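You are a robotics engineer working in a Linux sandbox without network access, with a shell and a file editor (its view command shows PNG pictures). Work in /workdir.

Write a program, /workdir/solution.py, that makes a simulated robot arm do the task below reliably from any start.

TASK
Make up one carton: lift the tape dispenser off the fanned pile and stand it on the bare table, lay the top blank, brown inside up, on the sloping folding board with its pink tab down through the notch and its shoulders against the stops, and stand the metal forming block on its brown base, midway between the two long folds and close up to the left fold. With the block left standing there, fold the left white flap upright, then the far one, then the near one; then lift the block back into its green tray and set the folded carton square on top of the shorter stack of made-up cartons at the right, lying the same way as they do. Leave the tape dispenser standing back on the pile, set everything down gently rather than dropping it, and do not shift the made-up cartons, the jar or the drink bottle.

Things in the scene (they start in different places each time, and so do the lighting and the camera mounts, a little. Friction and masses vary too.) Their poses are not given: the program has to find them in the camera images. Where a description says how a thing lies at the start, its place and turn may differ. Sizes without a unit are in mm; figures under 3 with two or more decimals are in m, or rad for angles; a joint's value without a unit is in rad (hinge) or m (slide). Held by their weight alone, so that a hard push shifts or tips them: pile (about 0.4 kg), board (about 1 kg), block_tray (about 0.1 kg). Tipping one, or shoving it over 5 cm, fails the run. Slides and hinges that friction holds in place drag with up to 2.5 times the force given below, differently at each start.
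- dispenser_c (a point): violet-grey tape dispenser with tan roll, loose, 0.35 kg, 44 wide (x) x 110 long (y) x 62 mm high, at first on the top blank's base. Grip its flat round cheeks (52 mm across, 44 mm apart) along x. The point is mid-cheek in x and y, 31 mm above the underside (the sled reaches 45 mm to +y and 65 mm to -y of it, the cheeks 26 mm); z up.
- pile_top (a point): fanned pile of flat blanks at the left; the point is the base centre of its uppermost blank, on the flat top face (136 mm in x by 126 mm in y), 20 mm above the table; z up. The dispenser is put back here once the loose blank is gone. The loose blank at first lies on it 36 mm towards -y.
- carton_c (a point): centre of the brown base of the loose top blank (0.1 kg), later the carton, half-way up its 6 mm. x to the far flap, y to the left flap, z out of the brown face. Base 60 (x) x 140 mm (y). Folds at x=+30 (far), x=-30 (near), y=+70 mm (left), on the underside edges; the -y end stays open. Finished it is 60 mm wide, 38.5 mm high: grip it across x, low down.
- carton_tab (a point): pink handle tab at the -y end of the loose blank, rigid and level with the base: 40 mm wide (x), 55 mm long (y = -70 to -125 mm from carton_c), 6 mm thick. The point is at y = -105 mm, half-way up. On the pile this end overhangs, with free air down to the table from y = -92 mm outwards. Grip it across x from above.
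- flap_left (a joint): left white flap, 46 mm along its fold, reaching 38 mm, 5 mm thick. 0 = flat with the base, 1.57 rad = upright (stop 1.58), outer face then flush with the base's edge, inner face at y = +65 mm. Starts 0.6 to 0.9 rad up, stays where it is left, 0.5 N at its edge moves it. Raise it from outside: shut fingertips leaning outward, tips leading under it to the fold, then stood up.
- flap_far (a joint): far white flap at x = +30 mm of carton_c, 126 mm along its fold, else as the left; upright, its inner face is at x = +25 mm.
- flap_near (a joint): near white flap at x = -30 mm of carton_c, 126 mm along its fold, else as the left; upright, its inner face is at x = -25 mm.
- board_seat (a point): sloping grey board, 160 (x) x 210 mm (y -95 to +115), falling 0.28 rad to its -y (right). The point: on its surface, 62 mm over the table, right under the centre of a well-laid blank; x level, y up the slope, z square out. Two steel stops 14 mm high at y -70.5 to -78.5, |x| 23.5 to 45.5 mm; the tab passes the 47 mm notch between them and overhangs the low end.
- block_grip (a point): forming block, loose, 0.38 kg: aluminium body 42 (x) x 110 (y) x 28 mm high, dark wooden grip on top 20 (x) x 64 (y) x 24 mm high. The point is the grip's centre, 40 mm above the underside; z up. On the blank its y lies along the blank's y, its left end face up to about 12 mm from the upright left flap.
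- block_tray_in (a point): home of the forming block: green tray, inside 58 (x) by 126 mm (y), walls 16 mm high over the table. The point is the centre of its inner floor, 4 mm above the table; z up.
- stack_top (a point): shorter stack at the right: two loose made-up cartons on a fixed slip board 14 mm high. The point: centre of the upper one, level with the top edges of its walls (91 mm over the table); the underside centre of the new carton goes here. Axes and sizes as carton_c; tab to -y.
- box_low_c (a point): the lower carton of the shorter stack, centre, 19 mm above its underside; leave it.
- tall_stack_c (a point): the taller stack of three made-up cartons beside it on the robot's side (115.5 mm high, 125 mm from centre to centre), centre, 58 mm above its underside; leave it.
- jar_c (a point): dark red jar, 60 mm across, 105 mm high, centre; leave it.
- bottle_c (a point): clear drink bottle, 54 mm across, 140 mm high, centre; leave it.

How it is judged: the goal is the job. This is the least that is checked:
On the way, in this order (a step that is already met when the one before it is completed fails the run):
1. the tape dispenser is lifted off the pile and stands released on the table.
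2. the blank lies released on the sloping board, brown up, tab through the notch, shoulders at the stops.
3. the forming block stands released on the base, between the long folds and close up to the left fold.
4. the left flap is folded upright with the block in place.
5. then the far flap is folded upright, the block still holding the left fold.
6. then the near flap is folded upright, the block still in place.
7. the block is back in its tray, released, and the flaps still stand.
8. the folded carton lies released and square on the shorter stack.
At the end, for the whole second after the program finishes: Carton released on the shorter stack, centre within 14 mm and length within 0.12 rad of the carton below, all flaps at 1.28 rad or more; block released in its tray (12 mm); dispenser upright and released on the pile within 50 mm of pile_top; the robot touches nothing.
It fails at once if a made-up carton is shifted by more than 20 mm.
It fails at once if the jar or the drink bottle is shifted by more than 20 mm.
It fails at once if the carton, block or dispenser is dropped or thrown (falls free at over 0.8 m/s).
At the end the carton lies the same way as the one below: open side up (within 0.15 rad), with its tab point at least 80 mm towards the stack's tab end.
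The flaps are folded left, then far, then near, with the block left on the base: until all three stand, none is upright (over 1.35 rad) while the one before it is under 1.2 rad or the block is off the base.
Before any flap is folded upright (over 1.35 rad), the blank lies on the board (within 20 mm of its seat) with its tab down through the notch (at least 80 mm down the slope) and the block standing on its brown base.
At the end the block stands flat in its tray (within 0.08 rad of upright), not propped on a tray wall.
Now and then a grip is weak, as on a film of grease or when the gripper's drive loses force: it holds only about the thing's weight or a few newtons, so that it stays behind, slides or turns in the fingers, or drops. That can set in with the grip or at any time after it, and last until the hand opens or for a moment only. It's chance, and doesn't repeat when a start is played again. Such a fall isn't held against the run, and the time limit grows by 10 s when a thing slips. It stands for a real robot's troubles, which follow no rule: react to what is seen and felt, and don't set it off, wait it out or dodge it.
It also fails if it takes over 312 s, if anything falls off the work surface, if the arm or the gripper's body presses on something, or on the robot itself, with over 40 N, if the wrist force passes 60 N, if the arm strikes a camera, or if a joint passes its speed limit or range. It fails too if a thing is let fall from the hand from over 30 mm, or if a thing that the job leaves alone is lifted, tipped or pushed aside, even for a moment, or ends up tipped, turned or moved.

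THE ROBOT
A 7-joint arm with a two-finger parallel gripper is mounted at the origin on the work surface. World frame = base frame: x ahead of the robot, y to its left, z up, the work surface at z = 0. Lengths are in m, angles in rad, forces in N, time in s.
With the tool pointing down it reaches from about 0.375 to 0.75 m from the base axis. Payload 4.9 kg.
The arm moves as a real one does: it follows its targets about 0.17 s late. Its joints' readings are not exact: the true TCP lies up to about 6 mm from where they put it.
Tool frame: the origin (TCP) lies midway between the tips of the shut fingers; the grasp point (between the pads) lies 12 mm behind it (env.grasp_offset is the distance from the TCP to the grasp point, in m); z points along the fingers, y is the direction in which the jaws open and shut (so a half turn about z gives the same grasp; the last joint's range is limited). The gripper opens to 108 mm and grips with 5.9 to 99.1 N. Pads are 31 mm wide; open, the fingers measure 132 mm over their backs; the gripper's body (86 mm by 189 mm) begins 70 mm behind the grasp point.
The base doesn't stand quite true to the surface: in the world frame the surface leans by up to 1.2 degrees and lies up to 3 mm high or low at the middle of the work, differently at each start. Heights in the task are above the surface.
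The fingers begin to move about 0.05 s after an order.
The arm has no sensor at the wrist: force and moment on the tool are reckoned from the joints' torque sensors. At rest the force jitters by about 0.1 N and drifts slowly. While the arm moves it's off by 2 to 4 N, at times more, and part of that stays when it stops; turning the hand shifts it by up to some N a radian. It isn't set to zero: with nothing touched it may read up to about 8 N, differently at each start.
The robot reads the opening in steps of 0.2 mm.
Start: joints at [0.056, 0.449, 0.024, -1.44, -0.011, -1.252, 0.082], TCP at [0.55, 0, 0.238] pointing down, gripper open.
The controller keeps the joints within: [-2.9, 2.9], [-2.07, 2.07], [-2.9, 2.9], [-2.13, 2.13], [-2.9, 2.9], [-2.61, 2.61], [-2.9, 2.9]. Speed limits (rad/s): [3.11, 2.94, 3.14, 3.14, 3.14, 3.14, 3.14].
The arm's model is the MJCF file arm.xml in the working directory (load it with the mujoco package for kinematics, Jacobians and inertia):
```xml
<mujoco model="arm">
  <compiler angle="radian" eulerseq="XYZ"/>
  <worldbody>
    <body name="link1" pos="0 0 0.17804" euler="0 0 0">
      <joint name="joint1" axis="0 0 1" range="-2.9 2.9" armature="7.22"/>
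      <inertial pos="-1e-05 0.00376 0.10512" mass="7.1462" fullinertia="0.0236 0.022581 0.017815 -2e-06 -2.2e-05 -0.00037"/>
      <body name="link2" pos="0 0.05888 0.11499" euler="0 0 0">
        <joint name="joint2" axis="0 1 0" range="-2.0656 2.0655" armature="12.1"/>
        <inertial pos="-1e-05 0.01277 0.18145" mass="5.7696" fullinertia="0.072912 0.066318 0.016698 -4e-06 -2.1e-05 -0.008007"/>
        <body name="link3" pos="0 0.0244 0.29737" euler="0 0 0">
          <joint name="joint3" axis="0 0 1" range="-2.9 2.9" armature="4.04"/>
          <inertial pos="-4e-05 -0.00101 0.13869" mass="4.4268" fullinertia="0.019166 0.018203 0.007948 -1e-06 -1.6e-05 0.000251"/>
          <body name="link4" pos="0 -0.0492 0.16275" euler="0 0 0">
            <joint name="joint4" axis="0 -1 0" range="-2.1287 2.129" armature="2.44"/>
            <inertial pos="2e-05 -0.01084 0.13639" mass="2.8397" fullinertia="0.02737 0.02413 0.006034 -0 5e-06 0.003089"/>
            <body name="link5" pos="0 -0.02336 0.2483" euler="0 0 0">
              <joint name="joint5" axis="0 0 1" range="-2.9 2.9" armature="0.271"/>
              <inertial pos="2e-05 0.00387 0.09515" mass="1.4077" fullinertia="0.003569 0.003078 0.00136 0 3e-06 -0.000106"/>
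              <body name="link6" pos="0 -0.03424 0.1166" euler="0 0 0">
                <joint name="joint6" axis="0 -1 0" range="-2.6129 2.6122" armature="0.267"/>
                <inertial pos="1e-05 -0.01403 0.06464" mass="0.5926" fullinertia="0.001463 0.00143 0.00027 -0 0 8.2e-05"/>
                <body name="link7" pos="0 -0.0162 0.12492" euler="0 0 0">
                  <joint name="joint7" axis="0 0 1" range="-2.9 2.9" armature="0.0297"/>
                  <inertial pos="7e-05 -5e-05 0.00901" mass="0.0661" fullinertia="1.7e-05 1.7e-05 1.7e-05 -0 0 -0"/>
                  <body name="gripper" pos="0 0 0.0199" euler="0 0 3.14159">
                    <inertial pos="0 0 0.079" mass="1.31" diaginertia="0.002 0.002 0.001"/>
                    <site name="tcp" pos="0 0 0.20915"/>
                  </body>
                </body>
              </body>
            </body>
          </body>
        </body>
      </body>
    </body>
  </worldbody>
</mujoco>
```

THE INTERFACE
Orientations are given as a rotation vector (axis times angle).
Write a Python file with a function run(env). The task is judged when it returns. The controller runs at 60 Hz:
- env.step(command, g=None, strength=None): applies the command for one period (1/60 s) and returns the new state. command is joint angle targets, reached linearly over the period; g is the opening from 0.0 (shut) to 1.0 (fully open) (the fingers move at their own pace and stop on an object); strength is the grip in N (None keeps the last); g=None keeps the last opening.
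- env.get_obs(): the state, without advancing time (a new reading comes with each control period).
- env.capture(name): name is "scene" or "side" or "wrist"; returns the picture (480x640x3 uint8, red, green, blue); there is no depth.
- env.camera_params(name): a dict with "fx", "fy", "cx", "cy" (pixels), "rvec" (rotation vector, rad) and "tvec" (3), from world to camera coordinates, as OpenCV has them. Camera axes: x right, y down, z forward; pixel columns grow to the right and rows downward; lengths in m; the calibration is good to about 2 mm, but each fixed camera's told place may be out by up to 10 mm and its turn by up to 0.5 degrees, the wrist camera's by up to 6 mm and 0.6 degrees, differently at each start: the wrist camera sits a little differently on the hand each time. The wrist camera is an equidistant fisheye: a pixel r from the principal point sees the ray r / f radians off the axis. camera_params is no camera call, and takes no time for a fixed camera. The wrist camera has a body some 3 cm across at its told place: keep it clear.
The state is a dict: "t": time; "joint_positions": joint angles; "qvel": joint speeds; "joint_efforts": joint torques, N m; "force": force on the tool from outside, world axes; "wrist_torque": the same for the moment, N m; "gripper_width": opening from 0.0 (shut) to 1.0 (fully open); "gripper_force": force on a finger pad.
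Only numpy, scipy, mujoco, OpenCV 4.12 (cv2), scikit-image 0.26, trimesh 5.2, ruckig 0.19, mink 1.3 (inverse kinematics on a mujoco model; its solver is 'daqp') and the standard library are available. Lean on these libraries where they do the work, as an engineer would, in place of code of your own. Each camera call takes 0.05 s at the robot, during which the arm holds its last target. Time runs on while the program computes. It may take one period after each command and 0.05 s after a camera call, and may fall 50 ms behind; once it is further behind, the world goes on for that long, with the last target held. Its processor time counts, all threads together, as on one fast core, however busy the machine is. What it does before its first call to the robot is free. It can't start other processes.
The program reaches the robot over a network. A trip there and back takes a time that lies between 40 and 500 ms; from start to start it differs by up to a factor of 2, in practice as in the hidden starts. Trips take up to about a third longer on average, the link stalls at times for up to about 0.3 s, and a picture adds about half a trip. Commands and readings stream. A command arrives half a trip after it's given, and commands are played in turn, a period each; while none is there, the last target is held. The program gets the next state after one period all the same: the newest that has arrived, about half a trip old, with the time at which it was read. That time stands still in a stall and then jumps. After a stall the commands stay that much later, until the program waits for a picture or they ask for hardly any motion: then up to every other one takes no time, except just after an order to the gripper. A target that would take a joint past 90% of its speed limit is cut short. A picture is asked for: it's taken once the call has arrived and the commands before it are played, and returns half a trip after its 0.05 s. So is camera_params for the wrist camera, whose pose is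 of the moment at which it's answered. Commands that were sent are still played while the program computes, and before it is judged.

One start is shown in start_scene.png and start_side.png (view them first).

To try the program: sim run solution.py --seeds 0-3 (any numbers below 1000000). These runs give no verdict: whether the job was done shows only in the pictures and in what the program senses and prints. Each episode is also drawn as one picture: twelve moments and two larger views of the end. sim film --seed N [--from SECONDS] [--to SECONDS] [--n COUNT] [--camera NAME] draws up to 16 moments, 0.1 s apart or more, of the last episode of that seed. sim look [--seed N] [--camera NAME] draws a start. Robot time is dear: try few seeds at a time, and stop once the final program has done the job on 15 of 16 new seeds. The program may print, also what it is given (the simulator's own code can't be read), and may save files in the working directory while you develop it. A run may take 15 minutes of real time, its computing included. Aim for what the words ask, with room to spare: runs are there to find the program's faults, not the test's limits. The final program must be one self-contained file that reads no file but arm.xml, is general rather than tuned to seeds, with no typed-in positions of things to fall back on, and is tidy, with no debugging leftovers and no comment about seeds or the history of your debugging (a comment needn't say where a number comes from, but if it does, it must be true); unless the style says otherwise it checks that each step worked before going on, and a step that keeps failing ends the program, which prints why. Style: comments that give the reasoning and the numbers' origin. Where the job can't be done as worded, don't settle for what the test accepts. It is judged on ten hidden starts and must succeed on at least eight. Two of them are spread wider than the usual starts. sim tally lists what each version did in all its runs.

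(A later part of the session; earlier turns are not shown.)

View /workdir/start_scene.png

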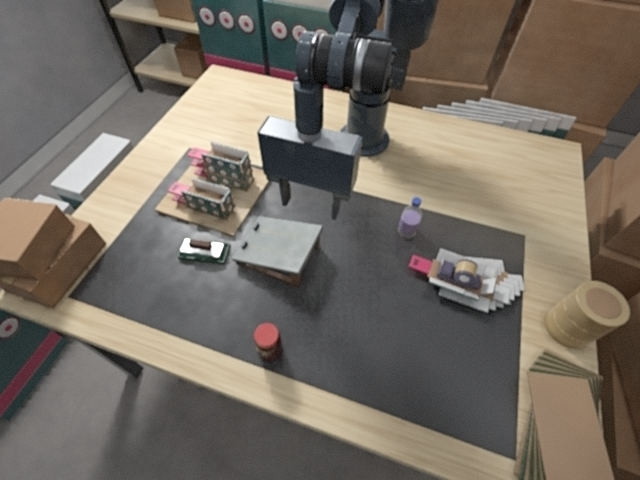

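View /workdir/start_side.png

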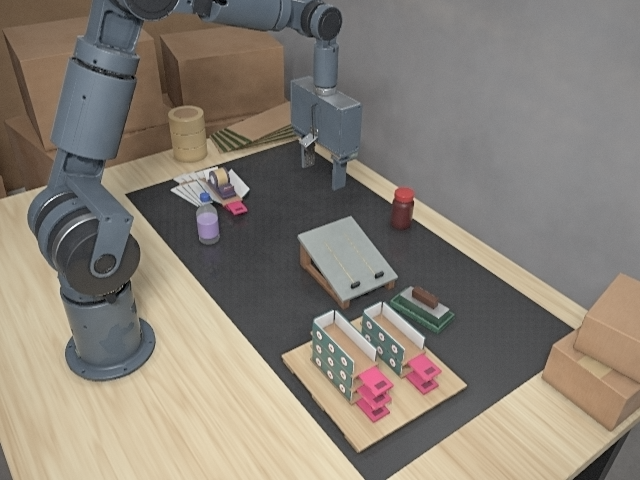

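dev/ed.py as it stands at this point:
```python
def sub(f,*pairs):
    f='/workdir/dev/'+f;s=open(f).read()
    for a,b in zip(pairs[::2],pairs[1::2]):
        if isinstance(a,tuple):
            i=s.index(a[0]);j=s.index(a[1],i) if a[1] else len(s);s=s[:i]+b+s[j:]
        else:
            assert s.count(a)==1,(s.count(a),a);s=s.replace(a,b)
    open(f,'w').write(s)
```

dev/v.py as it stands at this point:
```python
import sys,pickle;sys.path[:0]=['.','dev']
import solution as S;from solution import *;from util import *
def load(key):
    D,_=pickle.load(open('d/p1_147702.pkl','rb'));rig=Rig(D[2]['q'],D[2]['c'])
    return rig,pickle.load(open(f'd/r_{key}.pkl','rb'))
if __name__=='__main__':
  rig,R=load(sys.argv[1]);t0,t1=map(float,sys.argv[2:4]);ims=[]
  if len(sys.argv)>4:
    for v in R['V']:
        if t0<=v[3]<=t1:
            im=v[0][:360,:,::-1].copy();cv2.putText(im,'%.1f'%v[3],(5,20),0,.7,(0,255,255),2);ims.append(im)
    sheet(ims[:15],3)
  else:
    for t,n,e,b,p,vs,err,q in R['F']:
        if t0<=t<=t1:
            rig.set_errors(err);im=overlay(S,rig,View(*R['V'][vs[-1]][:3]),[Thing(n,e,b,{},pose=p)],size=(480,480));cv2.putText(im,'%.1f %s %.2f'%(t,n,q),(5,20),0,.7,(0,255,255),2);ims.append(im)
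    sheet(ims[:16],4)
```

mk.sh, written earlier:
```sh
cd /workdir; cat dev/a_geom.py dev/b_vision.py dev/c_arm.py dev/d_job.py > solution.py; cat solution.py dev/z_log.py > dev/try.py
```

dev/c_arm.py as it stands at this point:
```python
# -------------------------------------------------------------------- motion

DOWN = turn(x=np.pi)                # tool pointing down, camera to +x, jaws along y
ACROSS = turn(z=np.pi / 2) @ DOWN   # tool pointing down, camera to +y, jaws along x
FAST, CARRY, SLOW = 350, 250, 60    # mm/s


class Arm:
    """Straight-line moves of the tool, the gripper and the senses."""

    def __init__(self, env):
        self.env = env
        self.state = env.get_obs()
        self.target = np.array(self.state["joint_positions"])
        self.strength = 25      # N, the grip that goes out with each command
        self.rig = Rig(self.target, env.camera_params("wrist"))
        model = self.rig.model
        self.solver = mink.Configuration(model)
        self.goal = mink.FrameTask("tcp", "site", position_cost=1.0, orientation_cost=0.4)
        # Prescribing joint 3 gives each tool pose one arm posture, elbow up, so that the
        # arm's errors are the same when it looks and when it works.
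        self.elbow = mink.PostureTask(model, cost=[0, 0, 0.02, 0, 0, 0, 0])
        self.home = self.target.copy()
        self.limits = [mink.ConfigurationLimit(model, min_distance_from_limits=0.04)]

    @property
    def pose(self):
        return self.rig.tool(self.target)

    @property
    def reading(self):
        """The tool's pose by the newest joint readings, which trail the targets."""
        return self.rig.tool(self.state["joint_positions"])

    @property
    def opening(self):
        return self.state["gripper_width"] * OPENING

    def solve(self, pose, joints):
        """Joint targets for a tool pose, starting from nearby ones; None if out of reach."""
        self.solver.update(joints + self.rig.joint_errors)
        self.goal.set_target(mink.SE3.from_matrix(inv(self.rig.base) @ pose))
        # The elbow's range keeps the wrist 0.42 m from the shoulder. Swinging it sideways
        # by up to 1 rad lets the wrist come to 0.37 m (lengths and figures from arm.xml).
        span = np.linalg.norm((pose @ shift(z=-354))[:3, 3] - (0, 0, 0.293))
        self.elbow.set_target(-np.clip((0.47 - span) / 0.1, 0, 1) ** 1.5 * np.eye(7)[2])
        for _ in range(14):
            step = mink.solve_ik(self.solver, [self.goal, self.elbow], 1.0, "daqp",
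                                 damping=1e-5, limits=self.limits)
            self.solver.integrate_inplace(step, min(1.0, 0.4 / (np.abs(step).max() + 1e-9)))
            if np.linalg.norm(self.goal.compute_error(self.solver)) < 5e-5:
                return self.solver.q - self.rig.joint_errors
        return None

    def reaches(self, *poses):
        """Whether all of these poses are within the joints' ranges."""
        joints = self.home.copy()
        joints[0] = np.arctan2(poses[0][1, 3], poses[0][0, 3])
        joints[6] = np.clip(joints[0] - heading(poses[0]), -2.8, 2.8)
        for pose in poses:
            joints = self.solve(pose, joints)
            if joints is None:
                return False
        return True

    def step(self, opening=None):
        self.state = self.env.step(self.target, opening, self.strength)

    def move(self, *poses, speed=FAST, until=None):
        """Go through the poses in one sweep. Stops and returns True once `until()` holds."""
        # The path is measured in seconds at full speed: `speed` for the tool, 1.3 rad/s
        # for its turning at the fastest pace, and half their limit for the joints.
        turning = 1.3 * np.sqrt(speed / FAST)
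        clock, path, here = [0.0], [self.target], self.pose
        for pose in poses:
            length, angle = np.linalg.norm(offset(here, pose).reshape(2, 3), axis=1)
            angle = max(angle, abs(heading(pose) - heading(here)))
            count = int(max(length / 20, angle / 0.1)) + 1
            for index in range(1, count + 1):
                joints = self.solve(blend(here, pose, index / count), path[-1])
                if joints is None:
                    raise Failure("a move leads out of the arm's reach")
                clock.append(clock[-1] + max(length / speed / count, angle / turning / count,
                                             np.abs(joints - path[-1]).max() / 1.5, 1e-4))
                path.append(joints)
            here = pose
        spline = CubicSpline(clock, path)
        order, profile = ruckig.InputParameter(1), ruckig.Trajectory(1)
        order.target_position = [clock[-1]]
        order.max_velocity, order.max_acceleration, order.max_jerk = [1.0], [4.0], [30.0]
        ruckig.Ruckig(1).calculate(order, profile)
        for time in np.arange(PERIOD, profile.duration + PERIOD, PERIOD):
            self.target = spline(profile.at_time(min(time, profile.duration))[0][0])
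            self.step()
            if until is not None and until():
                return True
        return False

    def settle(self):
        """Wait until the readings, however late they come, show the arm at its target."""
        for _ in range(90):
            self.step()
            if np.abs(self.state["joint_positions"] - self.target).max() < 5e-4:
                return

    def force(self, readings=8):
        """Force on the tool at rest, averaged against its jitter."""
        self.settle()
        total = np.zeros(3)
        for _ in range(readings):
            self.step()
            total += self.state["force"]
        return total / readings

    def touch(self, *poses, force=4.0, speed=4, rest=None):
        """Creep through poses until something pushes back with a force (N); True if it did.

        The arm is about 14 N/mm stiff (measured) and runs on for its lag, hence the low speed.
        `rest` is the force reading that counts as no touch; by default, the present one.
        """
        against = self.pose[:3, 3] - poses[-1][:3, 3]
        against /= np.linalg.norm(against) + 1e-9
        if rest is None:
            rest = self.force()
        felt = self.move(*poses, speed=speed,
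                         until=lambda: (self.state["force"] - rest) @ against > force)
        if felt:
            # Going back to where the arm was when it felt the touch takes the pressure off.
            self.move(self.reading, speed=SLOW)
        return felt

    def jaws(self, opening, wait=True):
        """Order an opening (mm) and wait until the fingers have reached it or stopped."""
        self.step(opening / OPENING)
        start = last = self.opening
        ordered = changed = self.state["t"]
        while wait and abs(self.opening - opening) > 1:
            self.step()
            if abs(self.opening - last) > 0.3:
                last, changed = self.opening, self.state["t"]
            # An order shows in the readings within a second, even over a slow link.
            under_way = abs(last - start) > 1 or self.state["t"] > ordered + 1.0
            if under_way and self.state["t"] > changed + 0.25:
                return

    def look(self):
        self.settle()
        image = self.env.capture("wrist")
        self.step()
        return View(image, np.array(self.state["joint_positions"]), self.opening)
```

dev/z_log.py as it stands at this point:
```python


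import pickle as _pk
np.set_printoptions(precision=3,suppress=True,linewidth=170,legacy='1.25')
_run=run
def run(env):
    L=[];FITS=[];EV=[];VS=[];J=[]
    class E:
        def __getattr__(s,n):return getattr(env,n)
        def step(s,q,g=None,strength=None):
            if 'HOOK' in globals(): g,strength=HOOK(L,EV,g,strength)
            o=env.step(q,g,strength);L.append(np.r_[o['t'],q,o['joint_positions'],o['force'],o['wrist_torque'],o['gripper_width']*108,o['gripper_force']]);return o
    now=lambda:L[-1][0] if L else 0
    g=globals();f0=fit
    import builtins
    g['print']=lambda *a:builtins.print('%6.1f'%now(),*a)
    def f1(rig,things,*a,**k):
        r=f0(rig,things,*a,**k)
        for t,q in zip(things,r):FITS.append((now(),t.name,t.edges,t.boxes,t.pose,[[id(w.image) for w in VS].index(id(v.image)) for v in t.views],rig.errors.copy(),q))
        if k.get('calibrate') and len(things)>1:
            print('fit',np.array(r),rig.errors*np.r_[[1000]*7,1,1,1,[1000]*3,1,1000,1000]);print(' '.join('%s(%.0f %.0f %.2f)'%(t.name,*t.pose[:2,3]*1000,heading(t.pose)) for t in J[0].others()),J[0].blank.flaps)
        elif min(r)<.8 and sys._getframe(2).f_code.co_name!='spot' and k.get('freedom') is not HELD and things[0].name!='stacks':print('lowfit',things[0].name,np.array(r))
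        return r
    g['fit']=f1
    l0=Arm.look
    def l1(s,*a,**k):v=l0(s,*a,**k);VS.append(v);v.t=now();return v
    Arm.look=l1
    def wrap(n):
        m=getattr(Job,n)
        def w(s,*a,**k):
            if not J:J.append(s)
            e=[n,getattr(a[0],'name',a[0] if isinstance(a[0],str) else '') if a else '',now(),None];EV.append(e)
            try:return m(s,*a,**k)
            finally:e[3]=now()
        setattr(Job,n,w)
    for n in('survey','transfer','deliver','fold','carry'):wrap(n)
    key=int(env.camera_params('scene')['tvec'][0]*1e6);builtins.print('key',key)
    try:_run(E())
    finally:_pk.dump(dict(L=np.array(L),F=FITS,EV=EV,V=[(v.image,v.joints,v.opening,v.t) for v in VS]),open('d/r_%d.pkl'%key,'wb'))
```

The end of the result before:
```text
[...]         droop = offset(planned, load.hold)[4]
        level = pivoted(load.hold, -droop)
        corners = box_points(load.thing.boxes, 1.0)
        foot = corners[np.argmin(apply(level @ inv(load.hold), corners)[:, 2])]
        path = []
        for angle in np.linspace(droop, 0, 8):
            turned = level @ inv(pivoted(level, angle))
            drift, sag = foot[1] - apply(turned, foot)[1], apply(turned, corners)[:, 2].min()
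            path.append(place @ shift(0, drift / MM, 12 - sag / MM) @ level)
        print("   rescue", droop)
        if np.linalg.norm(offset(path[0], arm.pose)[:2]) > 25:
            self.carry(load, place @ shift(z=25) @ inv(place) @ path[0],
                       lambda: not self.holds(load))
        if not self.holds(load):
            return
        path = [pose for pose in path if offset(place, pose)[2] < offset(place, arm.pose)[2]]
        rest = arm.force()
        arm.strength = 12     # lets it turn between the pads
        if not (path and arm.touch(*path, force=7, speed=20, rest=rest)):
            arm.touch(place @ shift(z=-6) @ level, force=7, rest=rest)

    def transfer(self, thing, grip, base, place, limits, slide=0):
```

```bash
cd /workdir/dev; python - <<'E'
from ed import sub
sub('c_arm.py','''        self.state = self.env.step(self.target, opening, self.strength)''','''        self.state = self.env.step(self.target, opening, self.strength)
        self.strength = None''','self.strength = 25      # N, the grip that goes out with each command','self.strength = None    # a new grip (N), to go out with the next command')
E
cd ..; sh dev/mk.sh; cat > dev/hook.py <<'E'
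_st={}
def HOOK(L,EV,g,strength):
    tr=[e for e in EV if e[0]=='transfer'];n=len(tr)-1
    if EV and EV[-1][0]=='carry' and EV[-1][3] is None and n in PLAN and n not in _st and L[-1][0]-EV[-1][2]>PLAN[n]:
        _st[n]=1;print('INJECT drop',tr[-1][1]);return (L[-1][21]+12)/108,strength
    return g,strength
E
(cat dev/try.py dev/hook.py; echo 'PLAN={0:.3,1:.7,2:.5,3:.5,4:.6,5:.3}') > dev/drop.py; sim run dev/drop.py --seeds 8 | cut -c1-250;  sim run dev/try.py --seeds 9-12 | cut -c1-250
```

```text
UNDEFINED side
ATTR? SPREAD
long 1293
long 1306
seed 8: stopped at 20.52 s: the program stopped with an error, or used up its computing time (20.52 s, 1.63 s of it while the program computed)
  peaks (forces smoothed over 0.04 s; joint_speed as a share of its limit): {'wrist_N': 1.85, 'joint_speed': 0.47}
  printed:
    Traceback (most recent call last):
      File "/workdir/dev/drop.py", line 1446, in run
        try:_run(E())
            ~~~~^^^^^
      File "/workdir/dev/drop.py", line 1405, in run
        Job(env).run()
        ~~~~~~~~~~~~^^
      File "/workdir/dev/drop.py", line 1372, in run
        self.survey()
        ~~~~~~~~~~~^^
      File "/workdir/dev/drop.py", line 1441, in w
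        try:return m(s,*a,**k)
                   ~^^^^^^^^^^
      File "/workdir/dev/drop.py", line 996, in survey
        if self.spot(self.blank, view, shift(z=20), near(self.dispenser.pose, 60)) < GOOD_FIT:
           ~~~~~~~~~^^^^^^^^^^^^^^^^^^^^^^^^^^^^^^^^^^^^^^^^^^^^^^^^^^^^^^^^^^^^^^
      File "/workdir/dev/drop.py", line 938, in spot
        if quality < 0.95 and (share := self.refine(thing, **options)) > quality:
                                        ~~~~~~~~~~~^^^^^^^^^^^^^^^^^^
      File "/workdir/dev/drop.py", line 946, in refine
        return fit(self.rig, [thing], screens, **options)[0]
               ~~~^^^^^^^^^^^^^^^^^^^^^^^^^^^^^^^^^^^^^^^
      File "/workdir/dev/drop.py", line 1430, in f1
        elif min(r)<.8 and sys._getframe(2).f_code.co_name!='spot' and k.get('freedom') is not HELD and things[0].name!='stacks':print('lowfit',things[0].name,np.array(r))
                           ^^^
    NameError: name 'sys' is not defined. Did you forget to import 'sys'?
    key 187172
seed 8 drawn, picture: /workdir/pics/film_32_8.png
1 run
seed 9: stopped at 5.45 s: the program stopped with an error, or used up its computing time (5.45 s, 0.72 s of it while the program computed)
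  peaks (forces smoothed over 0.04 s; joint_speed as a share of its limit): {'wrist_N': 2.01, 'joint_speed': 0.27}
  printed:
    Traceback (most recent call last):
      File "/workdir/dev/try.py", line 1446, in run
        try:_run(E())
            ~~~~^^^^^
      File "/workdir/dev/try.py", line 1405, in run
        Job(env).run()
        ~~~~~~~~~~~~^^
      File "/workdir/dev/try.py", line 1372, in run
        self.survey()
        ~~~~~~~~~~~^^
      File "/workdir/dev/try.py", line 1441, in w
        try:return m(s,*a,**k)
                   ~^^^^^^^^^^
      File "/workdir/dev/try.py", line 976, in survey
        if self.spot(board, slanted, TABLE, near(board.pose, 60)) < GOOD_FIT / 2:
           ~~~~~~~~~^^^^^^^^^^^^^^^^^^^^^^^^^^^^^^^^^^^^^^^^^^^^^
      File "/workdir/dev/try.py", line 938, in spot
        if quality < 0.95 and (share := self.refine(thing, **options)) > quality:
                                        ~~~~~~~~~~~^^^^^^^^^^^^^^^^^^
      File "/workdir/dev/try.py", line 946, in refine
        return fit(self.rig, [thing], screens, **options)[0]
               ~~~^^^^^^^^^^^^^^^^^^^^^^^^^^^^^^^^^^^^^^^
      File "/workdir/dev/try.py", line 1430, in f1
        elif min(r)<.8 and sys._getframe(2).f_code.co_name!='spot' and k.get('freedom') is not HELD and things[0].name!='stacks':print('lowfit',things[0].name,np.array(r))
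                           ^^^
    NameError: name 'sys' is not defined. Did you forget to import 'sys'?
    key 177500
seed 10: stopped at 5.78 s: the program stopped with an error, or used up its computing time (5.78 s, 1.18 s of it while the program computed)
  peaks (forces smoothed over 0.04 s; joint_speed as a share of its limit): {'wrist_N': 1.99, 'joint_speed': 0.23}
  printed:
    Traceback (most recent call last):
      File "/workdir/dev/try.py", line 1446, in run
        try:_run(E())
            ~~~~^^^^^
      File "/workdir/dev/try.py", line 1405, in run
        Job(env).run()
        ~~~~~~~~~~~~^^
      File "/workdir/dev/try.py", line 1372, in run
        self.survey()
        ~~~~~~~~~~~^^
      File "/workdir/dev/try.py", line 1441, in w
        try:return m(s,*a,**k)
                   ~^^^^^^^^^^
      File "/workdir/dev/try.py", line 976, in survey
        if self.spot(board, slanted, TABLE, near(board.pose, 60)) < GOOD_FIT / 2:
           ~~~~~~~~~^^^^^^^^^^^^^^^^^^^^^^^^^^^^^^^^^^^^^^^^^^^^^
      File "/workdir/dev/try.py", line 938, in spot
        if quality < 0.95 and (share := self.refine(thing, **options)) > quality:
                                        ~~~~~~~~~~~^^^^^^^^^^^^^^^^^^
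      File "/workdir/dev/try.py", line 946, in refine
        return fit(self.rig, [thing], screens, **options)[0]
               ~~~^^^^^^^^^^^^^^^^^^^^^^^^^^^^^^^^^^^^^^^
      File "/workdir/dev/try.py", line 1430, in f1
        elif min(r)<.8 and sys._getframe(2).f_code.co_name!='spot' and k.get('freedom') is not HELD and things[0].name!='stacks':print('lowfit',things[0].name,np.array(r))
                           ^^^
    NameError: name 'sys' is not defined. Did you forget to import 'sys'?
    key 177369
seed 11: stopped at 6.02 s: the program stopped with an error, or used up its computing time (6.02 s, 0.74 s of it while the program computed)
  peaks (forces smoothed over 0.04 s; joint_speed as a share of its limit): {'wrist_N': 2.79, 'joint_speed': 0.32}
  printed:
    Traceback (most recent call last):
      File "/workdir/dev/try.py", line 1446, in run
        try:_run(E())
            ~~~~^^^^^
      File "/workdir/dev/try.py", line 1405, in run
        Job(env).run()
        ~~~~~~~~~~~~^^
      File "/workdir/dev/try.py", line 1372, in run
        self.survey()
        ~~~~~~~~~~~^^
      File "/workdir/dev/try.py", line 1441, in w
        try:return m(s,*a,**k)
                   ~^^^^^^^^^^
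      File "/workdir/dev/try.py", line 976, in survey
        if self.spot(board, slanted, TABLE, near(board.pose, 60)) < GOOD_FIT / 2:
           ~~~~~~~~~^^^^^^^^^^^^^^^^^^^^^^^^^^^^^^^^^^^^^^^^^^^^^
      File "/workdir/dev/try.py", line 938, in spot
        if quality < 0.95 and (share := self.refine(thing, **options)) > quality:
                                        ~~~~~~~~~~~^^^^^^^^^^^^^^^^^^
      File "/workdir/dev/try.py", line 946, in refine
        return fit(self.rig, [thing], screens, **options)[0]
               ~~~^^^^^^^^^^^^^^^^^^^^^^^^^^^^^^^^^^^^^^^
      File "/workdir/dev/try.py", line 1430, in f1
        elif min(r)<.8 and sys._getframe(2).f_code.co_name!='spot' and k.get('freedom') is not HELD and things[0].name!='stacks':print('lowfit',things[0].name,np.array(r))
                           ^^^
    NameError: name 'sys' is not defined. Did you forget to import 'sys'?
    key 188554
seed 12: stopped at 64.66 s: the program stopped with an error, or used up its computing time (64.66 s, 2.52 s of it while the program computed)
  peaks (forces smoothed over 0.04 s; joint_speed as a share of its limit): {'wrist_N': 14.89, 'joint_speed': 0.47}
  printed:
    Traceback (most recent call last):
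      File "/workdir/dev/try.py", line 1446, in run
        try:_run(E())
            ~~~~^^^^^
      File "/workdir/dev/try.py", line 1405, in run
        Job(env).run()
        ~~~~~~~~~~~~^^
      File "/workdir/dev/try.py", line 1379, in run
        self.transfer(block, BLOCK_GRIP, blank, on_base, (2, 4, 0.03))
        ~~~~~~~~~~~~~^^^^^^^^^^^^^^^^^^^^^^^^^^^^^^^^^^^^^^^^^^^^^^^^^
      File "/workdir/dev/try.py", line 1441, in w
        try:return m(s,*a,**k)
                   ~^^^^^^^^^^
      File "/workdir/dev/try.py", line 1278, in transfer
        self.deliver(load, goal, slide)
        ~~~~~~~~~~~~^^^^^^^^^^^^^^^^^^^
      File "/workdir/dev/try.py", line 1441, in w
        try:return m(s,*a,**k)
                   ~^^^^^^^^^^
      File "/workdir/dev/try.py", line 1226, in deliver
        moved_since = self.see_hold(load) is not hold
                      ~~~~~~~~~~~~~^^^^^^
      File "/workdir/dev/try.py", line 1184, in see_hold
        fits.append(fitted(view, *guess))
                    ~~~~~~^^^^^^^^^^^^^^
      File "/workdir/dev/try.py", line 1180, in fitted
        return fit(rig, [thing], freedom=HELD, reaches=(12, 6, 3))[0], thing.pose
               ~~~^^^^^^^^^^^^^^^^^^^^^^^^^^^^^^^^^^^^^^^^^^^^^^^^
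      File "/workdir/dev/try.py", line 1430, in f1
        elif min(r)<.8 and sys._getframe(2).f_code.co_name!='spot' and k.get('freedom') is not HELD and things[0].name!='stacks':print('lowfit',things[0].name,np.array(r))
                           ^^^
    NameError: name 'sys' is not defined. Did you forget to import 'sys'?
    key 220446
      21.4 fit [0.988 1.    1.    1.    0.927 1.   ] [-0.059 -5.484 -0.939  3.323 -0.428  2.748 -1.706 -1.183  1.397  2.7    2.367  5.47  -1.113 -2.912 12.282 12.119]
      21.4 board(469 103 -0.10) tray(546 -129 0.17) block(550 -131 0.17) dispenser(378 384 -0.23) stacks(516 -355 0.10) blank(371 362 -0.23) jar(756 127 0.00) bottle(295 202 0.00) slope(469 103 -0.10) {'left': 0.75, 'far': 0.665, 'near': 0.74}
      34.7    touch True [ 0.002  0.059 -0.031]
      37.5    placed dispenser [-0.19  -0.259 -0.062  0.    -0.     0.001]
      42.0    hold blank 0.46 0.94 [-0.022 -0.62   0.003] [ 0.006 -0.403  0.006]
      45.7    hold blank 0.45 1.0 [-0.071  0.056  0.007] [-0.041  0.273  0.009]
      48.8    touch True [0.008 3.005 0.187]
      56.6    placed blank [-0.362 -0.522  0.334 -0.    -0.    -0.002]
seed 9 drawn, picture: /workdir/pics/film_36_9.png
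seed 10 drawn, picture: /workdir/pics/film_36_10.png
seed 11 drawn, picture: /workdir/pics/film_36_11.png
seed 12 drawn, picture: /workdir/pics/film_36_12.png
4 run
```

```bash
cd /workdir; sed -i 's/^import pickle as _pk/import sys,pickle as _pk/' dev/z_log.py; sh dev/mk.sh; (cat dev/try.py dev/hook.py; echo 'PLAN={0:.3,1:.7,2:.5,3:.5,4:.6,5:.3}') > dev/drop.py; sim run dev/drop.py --seeds 8 | cut -c1-250
```

```text
UNDEFINED side
ATTR? SPREAD
long 1293
long 1306
seed 8: ran (50.8 s, 3.79 s of it while the program computed)
  peaks (forces smoothed over 0.04 s; joint_speed as a share of its limit): {'wrist_N': 4.79, 'joint_speed': 0.47}
  printed:
    key 187172
      20.5 fit [1.    1.    0.995 1.    0.875 1.   ] [ 0.053 -7.954  1.869 -1.847  0.483  6.898 -2.951  1.533 -2.375 -0.182 -0.502 -3.487 -5.347  0.636  3.875 -2.736]
      20.5 board(473 -100 0.04) tray(687 -165 3.09) block(685 -169 -0.06) dispenser(461 319 0.13) stacks(496 -350 0.05) blank(466 302 0.16) jar(823 18 0.00) bottle(287 201 0.00) slope(473 -100 0.04) {'left': 0.75, 'far': 0.665, 'near': 0.830000000000
      26.2 INJECT drop dispenser
      26.6 the dispenser slipped: it has fallen from the fingers
      29.8 lowfit dispenser [0.122]
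      33.7 lowfit dispenser [0.534]
      36.2 lowfit dispenser [0.35]
      36.2    recover [0.55, 0.62] 0.3502824858757062 [599.82  319.549  48.353  -0.718  -0.042  -0.021]
      40.6 lowfit dispenser [0.571]
      42.7 lowfit dispenser [0.483]
      42.7    recover [0.49, 0.59] 0.48295454545454547 [603.282 314.485   6.045  -0.859   0.02   -0.039]
      47.0 lowfit dispenser [0.423]
      49.4 lowfit dispenser [0.327]
      49.4    recover [0.48] 0.32663316582914576 [601.235 318.935  16.416  -0.235   0.184   0.012]
      49.4 stopped: the dispenser is lost, or lies so that it cannot be gripped
seed 8 drawn, picture: /workdir/pics/film_37_8.png
1 run
```

```bash
cd /workdir; python dev/v.py 187172 29 43 raw; sim film --seed 8 --from 25.9 --to 27.4 --n 16 --camera wrist
```

View /workdir/m.png

```text
picture: /workdir/pics/part_0_8.png
```

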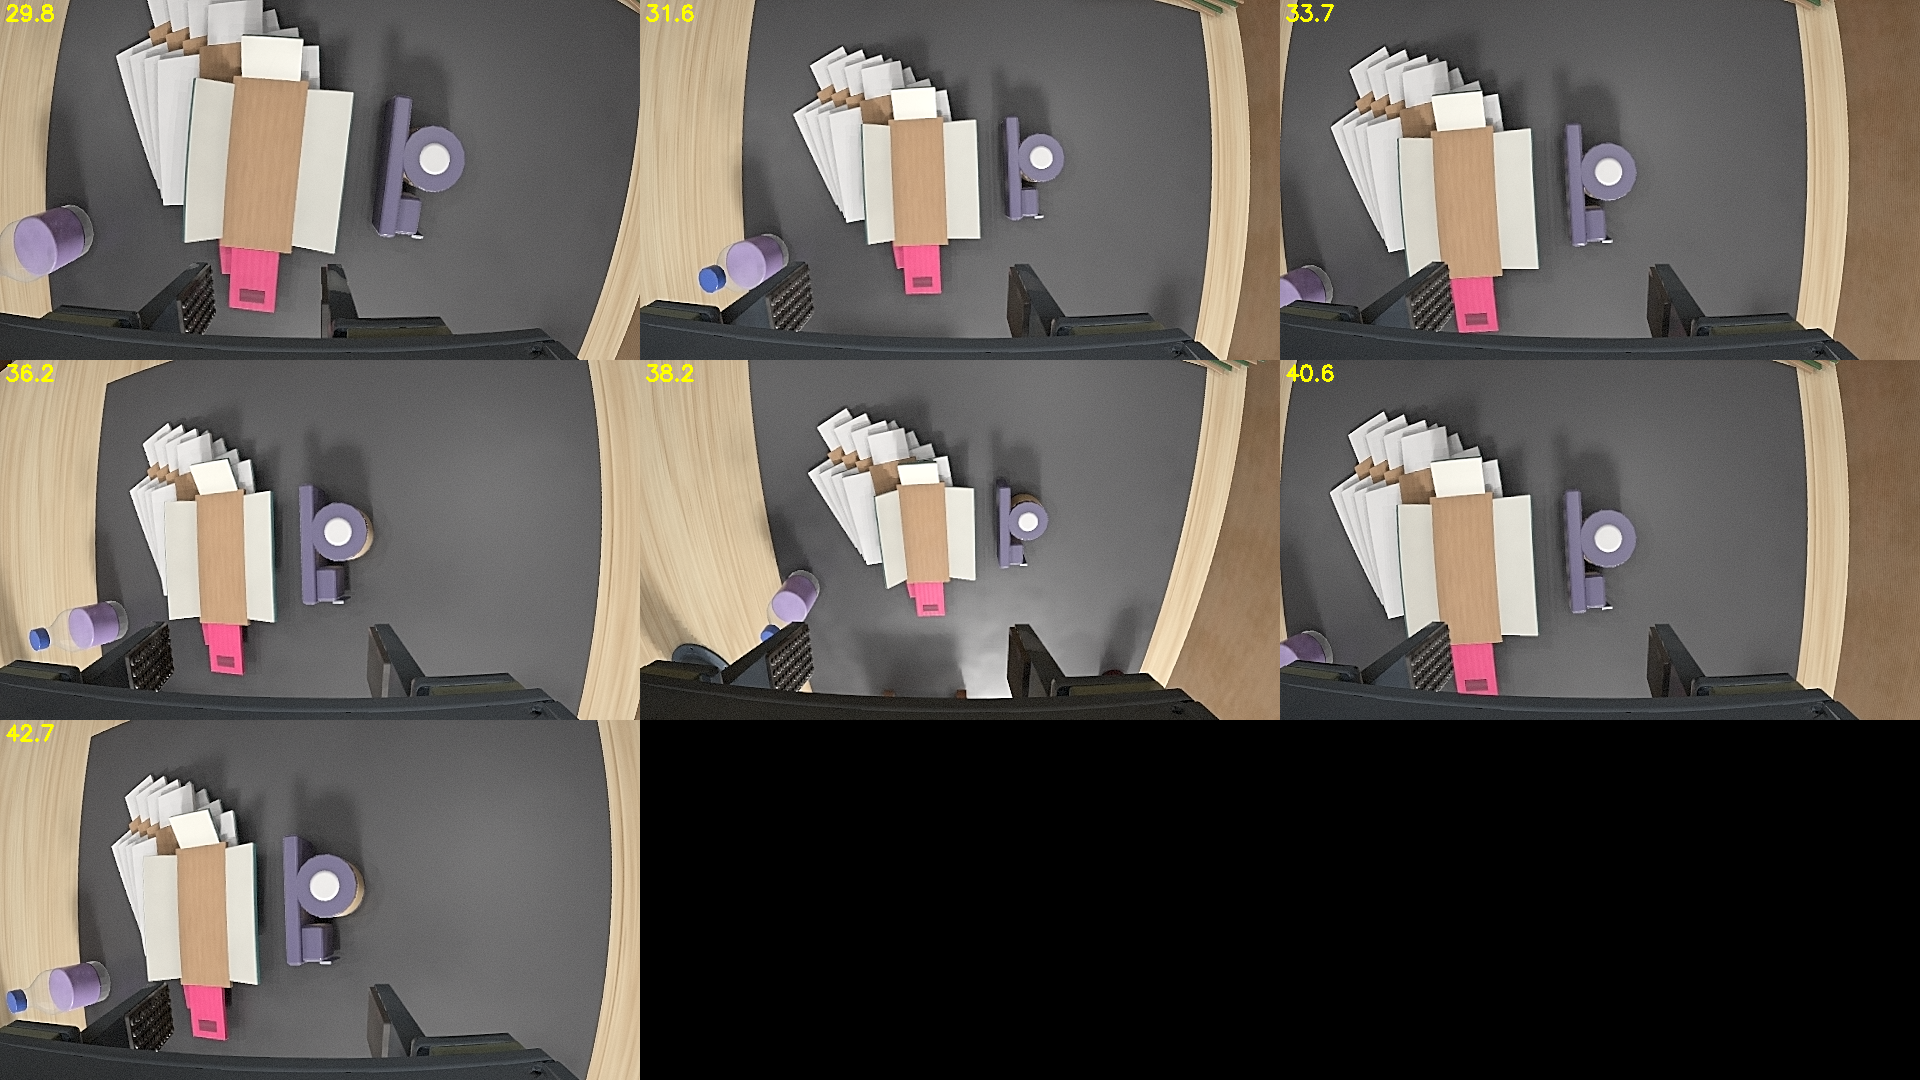

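```bash
cd /workdir; sim run dev/try.py --seeds 9-16 > d/o1.txt; grep -v -E "touch True|fold (left|far) 0 0.35|drawn|fit \[" d/o1.txt | cut -c1-200 | awk '!/placed/ || /[ \[-][1-9][0-9]*\.[0-9]+ /' 
```

```text
seed 9: ran (141.68 s, 2.48 s of it while the program computed)
  peaks (forces smoothed over 0.04 s; joint_speed as a share of its limit): {'wrist_N': 16.94, 'joint_speed': 0.47}
  printed:
    key 177500
      20.4 board(569 14 -0.08) tray(679 -221 -2.95) block(682 -217 0.21) dispenser(390 288 0.16) stacks(499 -340 -0.05) blank(395 271 0.20) jar(750 64 0.00) bottle(259 227 0.00) slope(569 14 -0.08) {'
      37.0    placed dispenser [-0.296 -0.438 -0.082  0.     0.    -0.004]
      55.1    placed blank [-0.182 -0.54   0.38  -0.     0.001 -0.001]
      62.9    hold block 0.11 0.92 [ 0.958 -6.886  0.106] [ 0.792 -7.232  0.127]
      62.9 the block slipped: it has moved in the fingers
      63.1    hold block 0.11 0.92 [ 1.052 -7.028  0.101] [ 0.883 -7.376  0.121]
      63.1    rescue 0.1007583198983046
      72.2    placed block [ 0.812 -2.016 -0.159  0.    -0.    -0.006]
      79.8    flaps [1.565 0.845 0.89 ] [-0.252 -1.018  0.527 -0.001  0.001 -0.   ]
      87.8    flaps [1.565 1.565 0.905] [-1.009 -0.912  0.537 -0.001  0.     0.005]
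      87.8    fold near 0 0.35
      94.1    flaps [1.55  1.565 1.571] [-1.025 -0.91   0.497 -0.002  0.     0.005]
     103.8    hold block 0.08 0.84 [ 1.672 -4.351  0.001] [ 1.831 -2.985 -0.035]
     108.4    placed block [-0.153 -2.543 -0.112  0.     0.     0.002]
     124.4    placed blank [-0.175  0.121 -0.619  0.001  0.    -0.001]
     140.3    placed dispenser [-0.232  0.046 -0.16   0.     0.    -0.001]
     140.3 done: the carton is made up and stacked
seed 10: ran (153.21 s, 4.0 s of it while the program computed)
  peaks (forces smoothed over 0.04 s; joint_speed as a share of its limit): {'wrist_N': 18.5, 'joint_speed': 0.47}
  printed:
    key 177369
      21.6 board(459 49 -0.15) tray(614 -157 3.06) block(618 -158 3.05) dispenser(466 453 -0.20) stacks(503 -371 -0.16) blank(461 428 -0.18) jar(733 -5 0.00) bottle(335 245 0.00) slope(459 49 -0.15) {
      37.9    placed dispenser [-0.217  0.149 -0.074  0.     0.     0.001]
      55.1    placed blank [-0.433 -0.496  0.306 -0.    -0.    -0.004]
      58.7 lowfit block [0.795]
      68.7    placed block [-0.225 -0.196 -0.165  0.     0.     0.002]
      77.0    flaps [1.565 0.815 0.86 ] [-0.467 -1.089  0.649 -0.002 -0.     0.   ]
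      85.8    flaps [1.565 1.565 0.86 ] [-0.912 -0.631  0.656 -0.002 -0.001  0.005]
      85.8    fold near 0 0.15
      92.6    flaps [1.565 1.565 1.571] [-0.768 -0.69   0.558 -0.003 -0.001  0.004]
      98.2 lowfit block [0.769]
      99.5    hold block 0.32 0.79 [-3.388  9.436 -0.032] [  2.758 -16.923  -0.007]
      99.5 the block slipped: it has moved in the fingers
     100.0    hold block 0.24 0.74 [-3.267 11.999  0.015] [  2.941 -14.364   0.039]
     100.0    rescue 0.01471831563055039
     104.8    placed block [-172.852  192.53    63.224    0.282   -0.009   -0.067]
     107.8 lowfit block [0.744]
     118.1    placed block [-0.381 -0.188 -0.164 -0.    -0.     0.001]
     134.8    placed blank [-0.137  0.181 -0.465  0.001  0.    -0.003]
     151.8    placed dispenser [-0.331 -0.235 -0.172 -0.     0.    -0.001]
     151.8 done: the carton is made up and stacked
seed 11: ran (150.27 s, 2.65 s of it while the program computed)
  peaks (forces smoothed over 0.04 s; joint_speed as a share of its limit): {'wrist_N': 25.97, 'joint_speed': 0.47}
  printed:
    key 188554
      22.2 board(626 114 0.13) tray(597 -119 0.02) block(597 -120 -3.14) dispenser(360 404 -0.32) stacks(510 -340 0.00) blank(351 386 -0.32) jar(849 173 0.00) bottle(263 214 0.00) slope(626 114 0.13) 
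      38.9    placed dispenser [-0.129 -0.061 -0.065  0.    -0.     0.001]
      47.7    hold blank 0.59 1.0 [-0.037  0.088  0.008] [0.019 0.24  0.01 ]
      56.7    placed blank [ 0.088 -0.509  0.169 -0.001  0.    -0.006]
      64.2    hold block 0.18 0.95 [ 1.181 -5.5    0.031] [ 0.65  -3.645  0.074]
      64.2 the block slipped: it has moved in the fingers
      64.5    hold block 0.18 0.95 [ 1.199 -5.525  0.031] [ 0.666 -3.671  0.073]
      64.5    rescue 0.07297920144054992
      73.7    placed block [ 0.499 -0.281 -0.188  0.    -0.    -0.005]
      82.0    flaps [1.565 0.68  0.635] [ 0.133 -0.825  0.435 -0.002 -0.    -0.   ]
      82.0    fold far 0 0.25
      90.7    flaps [1.565 1.571 0.635] [-0.802 -0.857  0.412 -0.003 -0.002  0.004]
      90.7    fold near 0 0.35
      97.3    flaps [1.565 1.565 1.571] [-0.78  -0.834  0.402 -0.004 -0.002  0.004]
     107.4    hold block 0.55 0.92 [-0.143 -2.585  0.004] [ 3.613 -4.741  0.016]
     114.2    placed block [-0.178  0.041 -0.149  0.    -0.     0.001]
     131.1    placed blank [-0.126 -0.007 -0.352  0.    -0.     0.001]
     148.8    placed dispenser [-0.121  0.058 -0.132  0.    -0.     0.004]
     148.8 done: the carton is made up and stacked
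seed 12: ran (150.15 s, 3.31 s of it while the program computed)
  peaks (forces smoothed over 0.04 s; joint_speed as a share of its limit): {'wrist_N': 19.62, 'joint_speed': 0.47}
  printed:
    key 220446
      21.4 board(469 102 -0.10) tray(546 -129 0.17) block(549 -132 -2.97) dispenser(379 383 -0.23) stacks(516 -355 0.10) blank(372 361 -0.23) jar(756 127 0.00) bottle(295 202 0.00) slope(469 102 -0.10
      38.1    placed dispenser [-0.172 -0.236 -0.044  0.    -0.     0.001]
      42.8    hold blank 0.5 0.94 [ 0.087 -0.471  0.005] [ 0.106 -0.355  0.007]
      46.4    hold blank 0.54 1.0 [0.023 0.075 0.007] [0.043 0.192 0.009]
      55.4    placed blank [-0.492 -0.446  0.343 -0.    -0.    -0.003]
      63.1    hold block 0.31 0.9 [ 0.698 -4.683  0.046] [ 0.675 -5.753  0.059]
      63.1 the block slipped: it has moved in the fingers
      63.3    hold block 0.31 0.9 [ 0.704 -4.665  0.047] [ 0.681 -5.735  0.059]
      63.3    rescue 0.046617684437692625
      72.6    placed block [ 1.212  0.071 -0.089  0.    -0.    -0.001]
      81.1    flaps [1.565 0.665 0.725] [-0.314 -0.787  0.457 -0.001 -0.001 -0.001]
      89.9    flaps [1.55  1.565 0.725] [-0.991 -0.663  0.435 -0.001 -0.002  0.003]
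      89.9    fold near 0 0.15
      97.1    flaps [1.55  1.565 1.571] [-1.006 -0.961  0.175 -0.001 -0.002  0.005]
     103.0 lowfit block [0.795]
     107.4    hold block 0.44 0.72 [-0.38   3.167 -0.047] [ 2.607 -2.472 -0.075]
     114.4    placed block [-0.148  0.079 -0.075  0.     0.    -0.001]
     131.9    placed blank [-0.496  0.44  -0.618  0.001  0.    -0.   ]
     148.7    placed dispenser [-0.188 -0.03  -0.154  0.    -0.     0.002]
     148.7 done: the carton is made up and stacked
seed 13: ran (140.96 s, 2.68 s of it while the program computed)
  peaks (forces smoothed over 0.04 s; joint_speed as a share of its limit): {'wrist_N': 10.13, 'joint_speed': 0.47}
  printed:
    key 151807
      20.9 board(520 -23 0.13) tray(701 -157 0.19) block(701 -155 0.16) dispenser(527 393 -0.16) stacks(504 -335 -0.10) blank(521 369 -0.19) jar(794 -38 0.00) bottle(339 247 0.00) slope(520 -23 0.13) 
      37.4    placed dispenser [-0.275 -0.329 -0.077  0.     0.001  0.003]
      56.4    placed blank [-0.066 -0.496  0.261 -0.     0.    -0.001]
      63.9    hold block 0.45 1.0 [ 0.719 -3.9    0.043] [ 0.453 -1.853  0.045]
      69.8    placed block [-0.094 -0.007 -0.135  0.    -0.     0.001]
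      77.2    flaps [1.565 0.725 0.845] [-0.042 -0.828  0.521 -0.     0.    -0.   ]
      85.8    flaps [1.55  1.565 0.845] [-0.875 -0.755  0.518 -0.001 -0.     0.005]
      85.8    fold near 0 0.35
      92.1    flaps [1.55  1.565 1.571] [-0.792 -0.948  0.159 -0.001 -0.     0.006]
     107.7    placed block [-0.001  0.021 -0.136  0.     0.     0.002]
     123.5    placed blank [ 0.077 -0.114 -0.63   0.001 -0.    -0.002]
     133.7    hold dispenser 0.51 0.98 [ 0.088 -2.23  -0.002] [-0.233 -0.294 -0.006]
     139.6    placed dispenser [-0.057 -0.005 -0.118  0.     0.     0.004]
     139.6 done: the carton is made up and stacked
seed 14: ran (155.67 s, 2.79 s of it while the program computed)
  peaks (forces smoothed over 0.04 s; joint_speed as a share of its limit): {'wrist_N': 16.29, 'joint_speed': 0.51}
  printed:
    key 180844
      21.4 board(441 -83 0.19) tray(640 -209 -3.12) block(639 -208 -3.14) dispenser(576 302 0.19) stacks(517 -371 0.16) blank(579 283 0.24) jar(802 48 0.00) bottle(312 229 0.00) slope(441 -83 0.19) {'
      26.5    hold dispenser 0.3 0.98 [  0.088 -17.046   0.004] [ -0.404 -14.492   0.006]
      26.5 the dispenser slipped: it has moved in the fingers
      26.8    hold dispenser 0.33 0.98 [  0.126 -17.159   0.003] [ -0.365 -14.606   0.005]
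      26.8    rescue 0.00482454131453161
      31.3    placed dispenser [-91.828 126.333  25.422  -0.001   0.001  -0.054]
      45.3    placed dispenser [ 0.108 -0.154 -0.129 -0.     0.    -0.001]
      63.0    placed blank [-0.078 -0.517  0.453 -0.    -0.001 -0.002]
      70.9    hold block 0.44 0.95 [ 0.733 -5.313  0.066] [ 0.403 -3.825  0.085]
      70.9 the block slipped: it has moved in the fingers
      71.2    hold block 0.46 0.95 [ 0.732 -5.303  0.066] [ 0.403 -3.815  0.084]
      71.2    rescue 0.06556510450362424
      80.6    placed block [ 0.576  0.023 -0.245  0.    -0.    -0.003]
      89.0    flaps [1.565 0.8   0.74 ] [ 0.056 -0.817  0.752 -0.001 -0.001 -0.001]
      97.0    flaps [1.565 1.565 0.725] [-0.634 -1.001  0.887 -0.001 -0.001  0.005]
      97.0    fold near 0 0.35
     103.8    flaps [1.55  1.565 1.571] [-0.437 -1.021  0.769 -0.001 -0.002  0.004]
     120.4    placed block [ 0.129 -0.059 -0.192  0.     0.     0.002]
     137.4    placed blank [-0.219  0.035 -0.611  0.001  0.    -0.   ]
     148.1    hold dispenser 0.57 0.96 [ 0.478 -3.24  -0.002] [-0.112 -0.302  0.003]
     154.2    placed dispenser [ 0.178 -0.16  -0.182 -0.     0.    -0.   ]
     154.2 done: the carton is made up and stacked
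seed 15: ran (140.26 s, 2.86 s of it while the program computed)
  peaks (forces smoothed over 0.04 s; joint_speed as a share of its limit): {'wrist_N': 10.76, 'joint_speed': 0.47}
  printed:
    key 157366
      20.6 board(596 -16 0.01) tray(660 -244 -0.01) block(664 -242 3.12) dispenser(516 297 -0.25) stacks(504 -375 -0.10) blank(508 272 -0.28) jar(721 29 0.00) bottle(309 239 0.00) slope(596 -16 0.01) 
      36.8    placed dispenser [ 0.334 -0.017 -0.017  0.     0.     0.001]
      40.0 lowfit blank [0.639]
      53.3    placed blank [-0.52  -0.833  0.093 -0.    -0.001 -0.   ]
      60.6    hold block 0.38 0.9 [ 1.45  -5.706  0.063] [ 1.459 -4.436  0.048]
      60.6 the block slipped: it has moved in the fingers
      60.8    hold block 0.36 0.9 [ 1.45  -5.684  0.063] [ 1.458 -4.413  0.049]
      60.8    rescue 0.04862691406097011
      67.7    placed block [ 0.655 -2.889 -0.133  0.     0.    -0.003]
      76.2    flaps [1.55 0.86 0.62] [-0.314 -1.285  0.245 -0.001 -0.002 -0.   ]
      84.1    flaps [1.55  1.565 0.605] [-0.44  -1.585  0.292 -0.001 -0.002  0.004]
      84.1    fold near 0 0.35
      90.7    flaps [1.55  1.565 1.571] [ 0.003 -1.62   0.077 -0.002 -0.002 -0.001]
      96.1 lowfit block [0.744]
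     106.3    placed block [-0.049  0.153 -0.211  0.     0.     0.001]
     122.6    placed blank [-0.032  0.178 -0.586  0.001 -0.    -0.   ]
     138.9    placed dispenser [ 0.388 -0.125 -0.067  0.     0.     0.   ]
     138.9 done: the carton is made up and stacked
seed 16: ran (143.92 s, 2.73 s of it while the program computed)
  peaks (forces smoothed over 0.04 s; joint_speed as a share of its limit): {'wrist_N': 16.68, 'joint_speed': 0.59}
  printed:
    key 176416
      21.7 board(496 3 -0.04) tray(650 -136 0.03) block(650 -139 0.04) dispenser(530 290 -0.03) stacks(498 -356 -0.16) blank(530 268 -0.05) jar(748 48 0.00) bottle(287 206 0.00) slope(496 3 -0.04) {'l
      35.9    placed dispenser [-0.149 -0.25  -0.127 -0.     0.     0.002]
      55.5    placed blank [-0.058 -0.356  0.299 -0.    -0.    -0.001]
      63.3    hold block 0.49 0.97 [ 0.746 -3.571  0.044] [ 0.948 -4.454  0.029]
      69.3    placed block [-0.008  0.018 -0.182  0.     0.     0.002]
      77.0    flaps [1.565 0.8   0.89 ] [-0.003 -0.801  0.636 -0.001  0.     0.001]
      85.1    flaps [1.565 1.565 0.89 ] [-0.308 -0.899  0.646 -0.001  0.     0.004]
      85.1    fold near 0 0.35
      91.9    flaps [1.565 1.565 1.571] [-0.142 -0.94   0.51  -0.002 -0.     0.003]
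      97.8 lowfit block [0.744]
     102.2    hold block 0.59 0.82 [-0.419  0.691  0.006] [-0.068 -1.953  0.036]
     108.4    placed block [ 0.091 -0.035 -0.11   0.     0.001  0.002]
     125.2    placed blank [ 0.088 -0.202 -0.444  0.001 -0.    -0.001]
     142.5    placed dispenser [ 0.008 -0.004 -0.138  0.     0.    -0.001]
     142.5 done: the carton is made up and stacked
8 run
```

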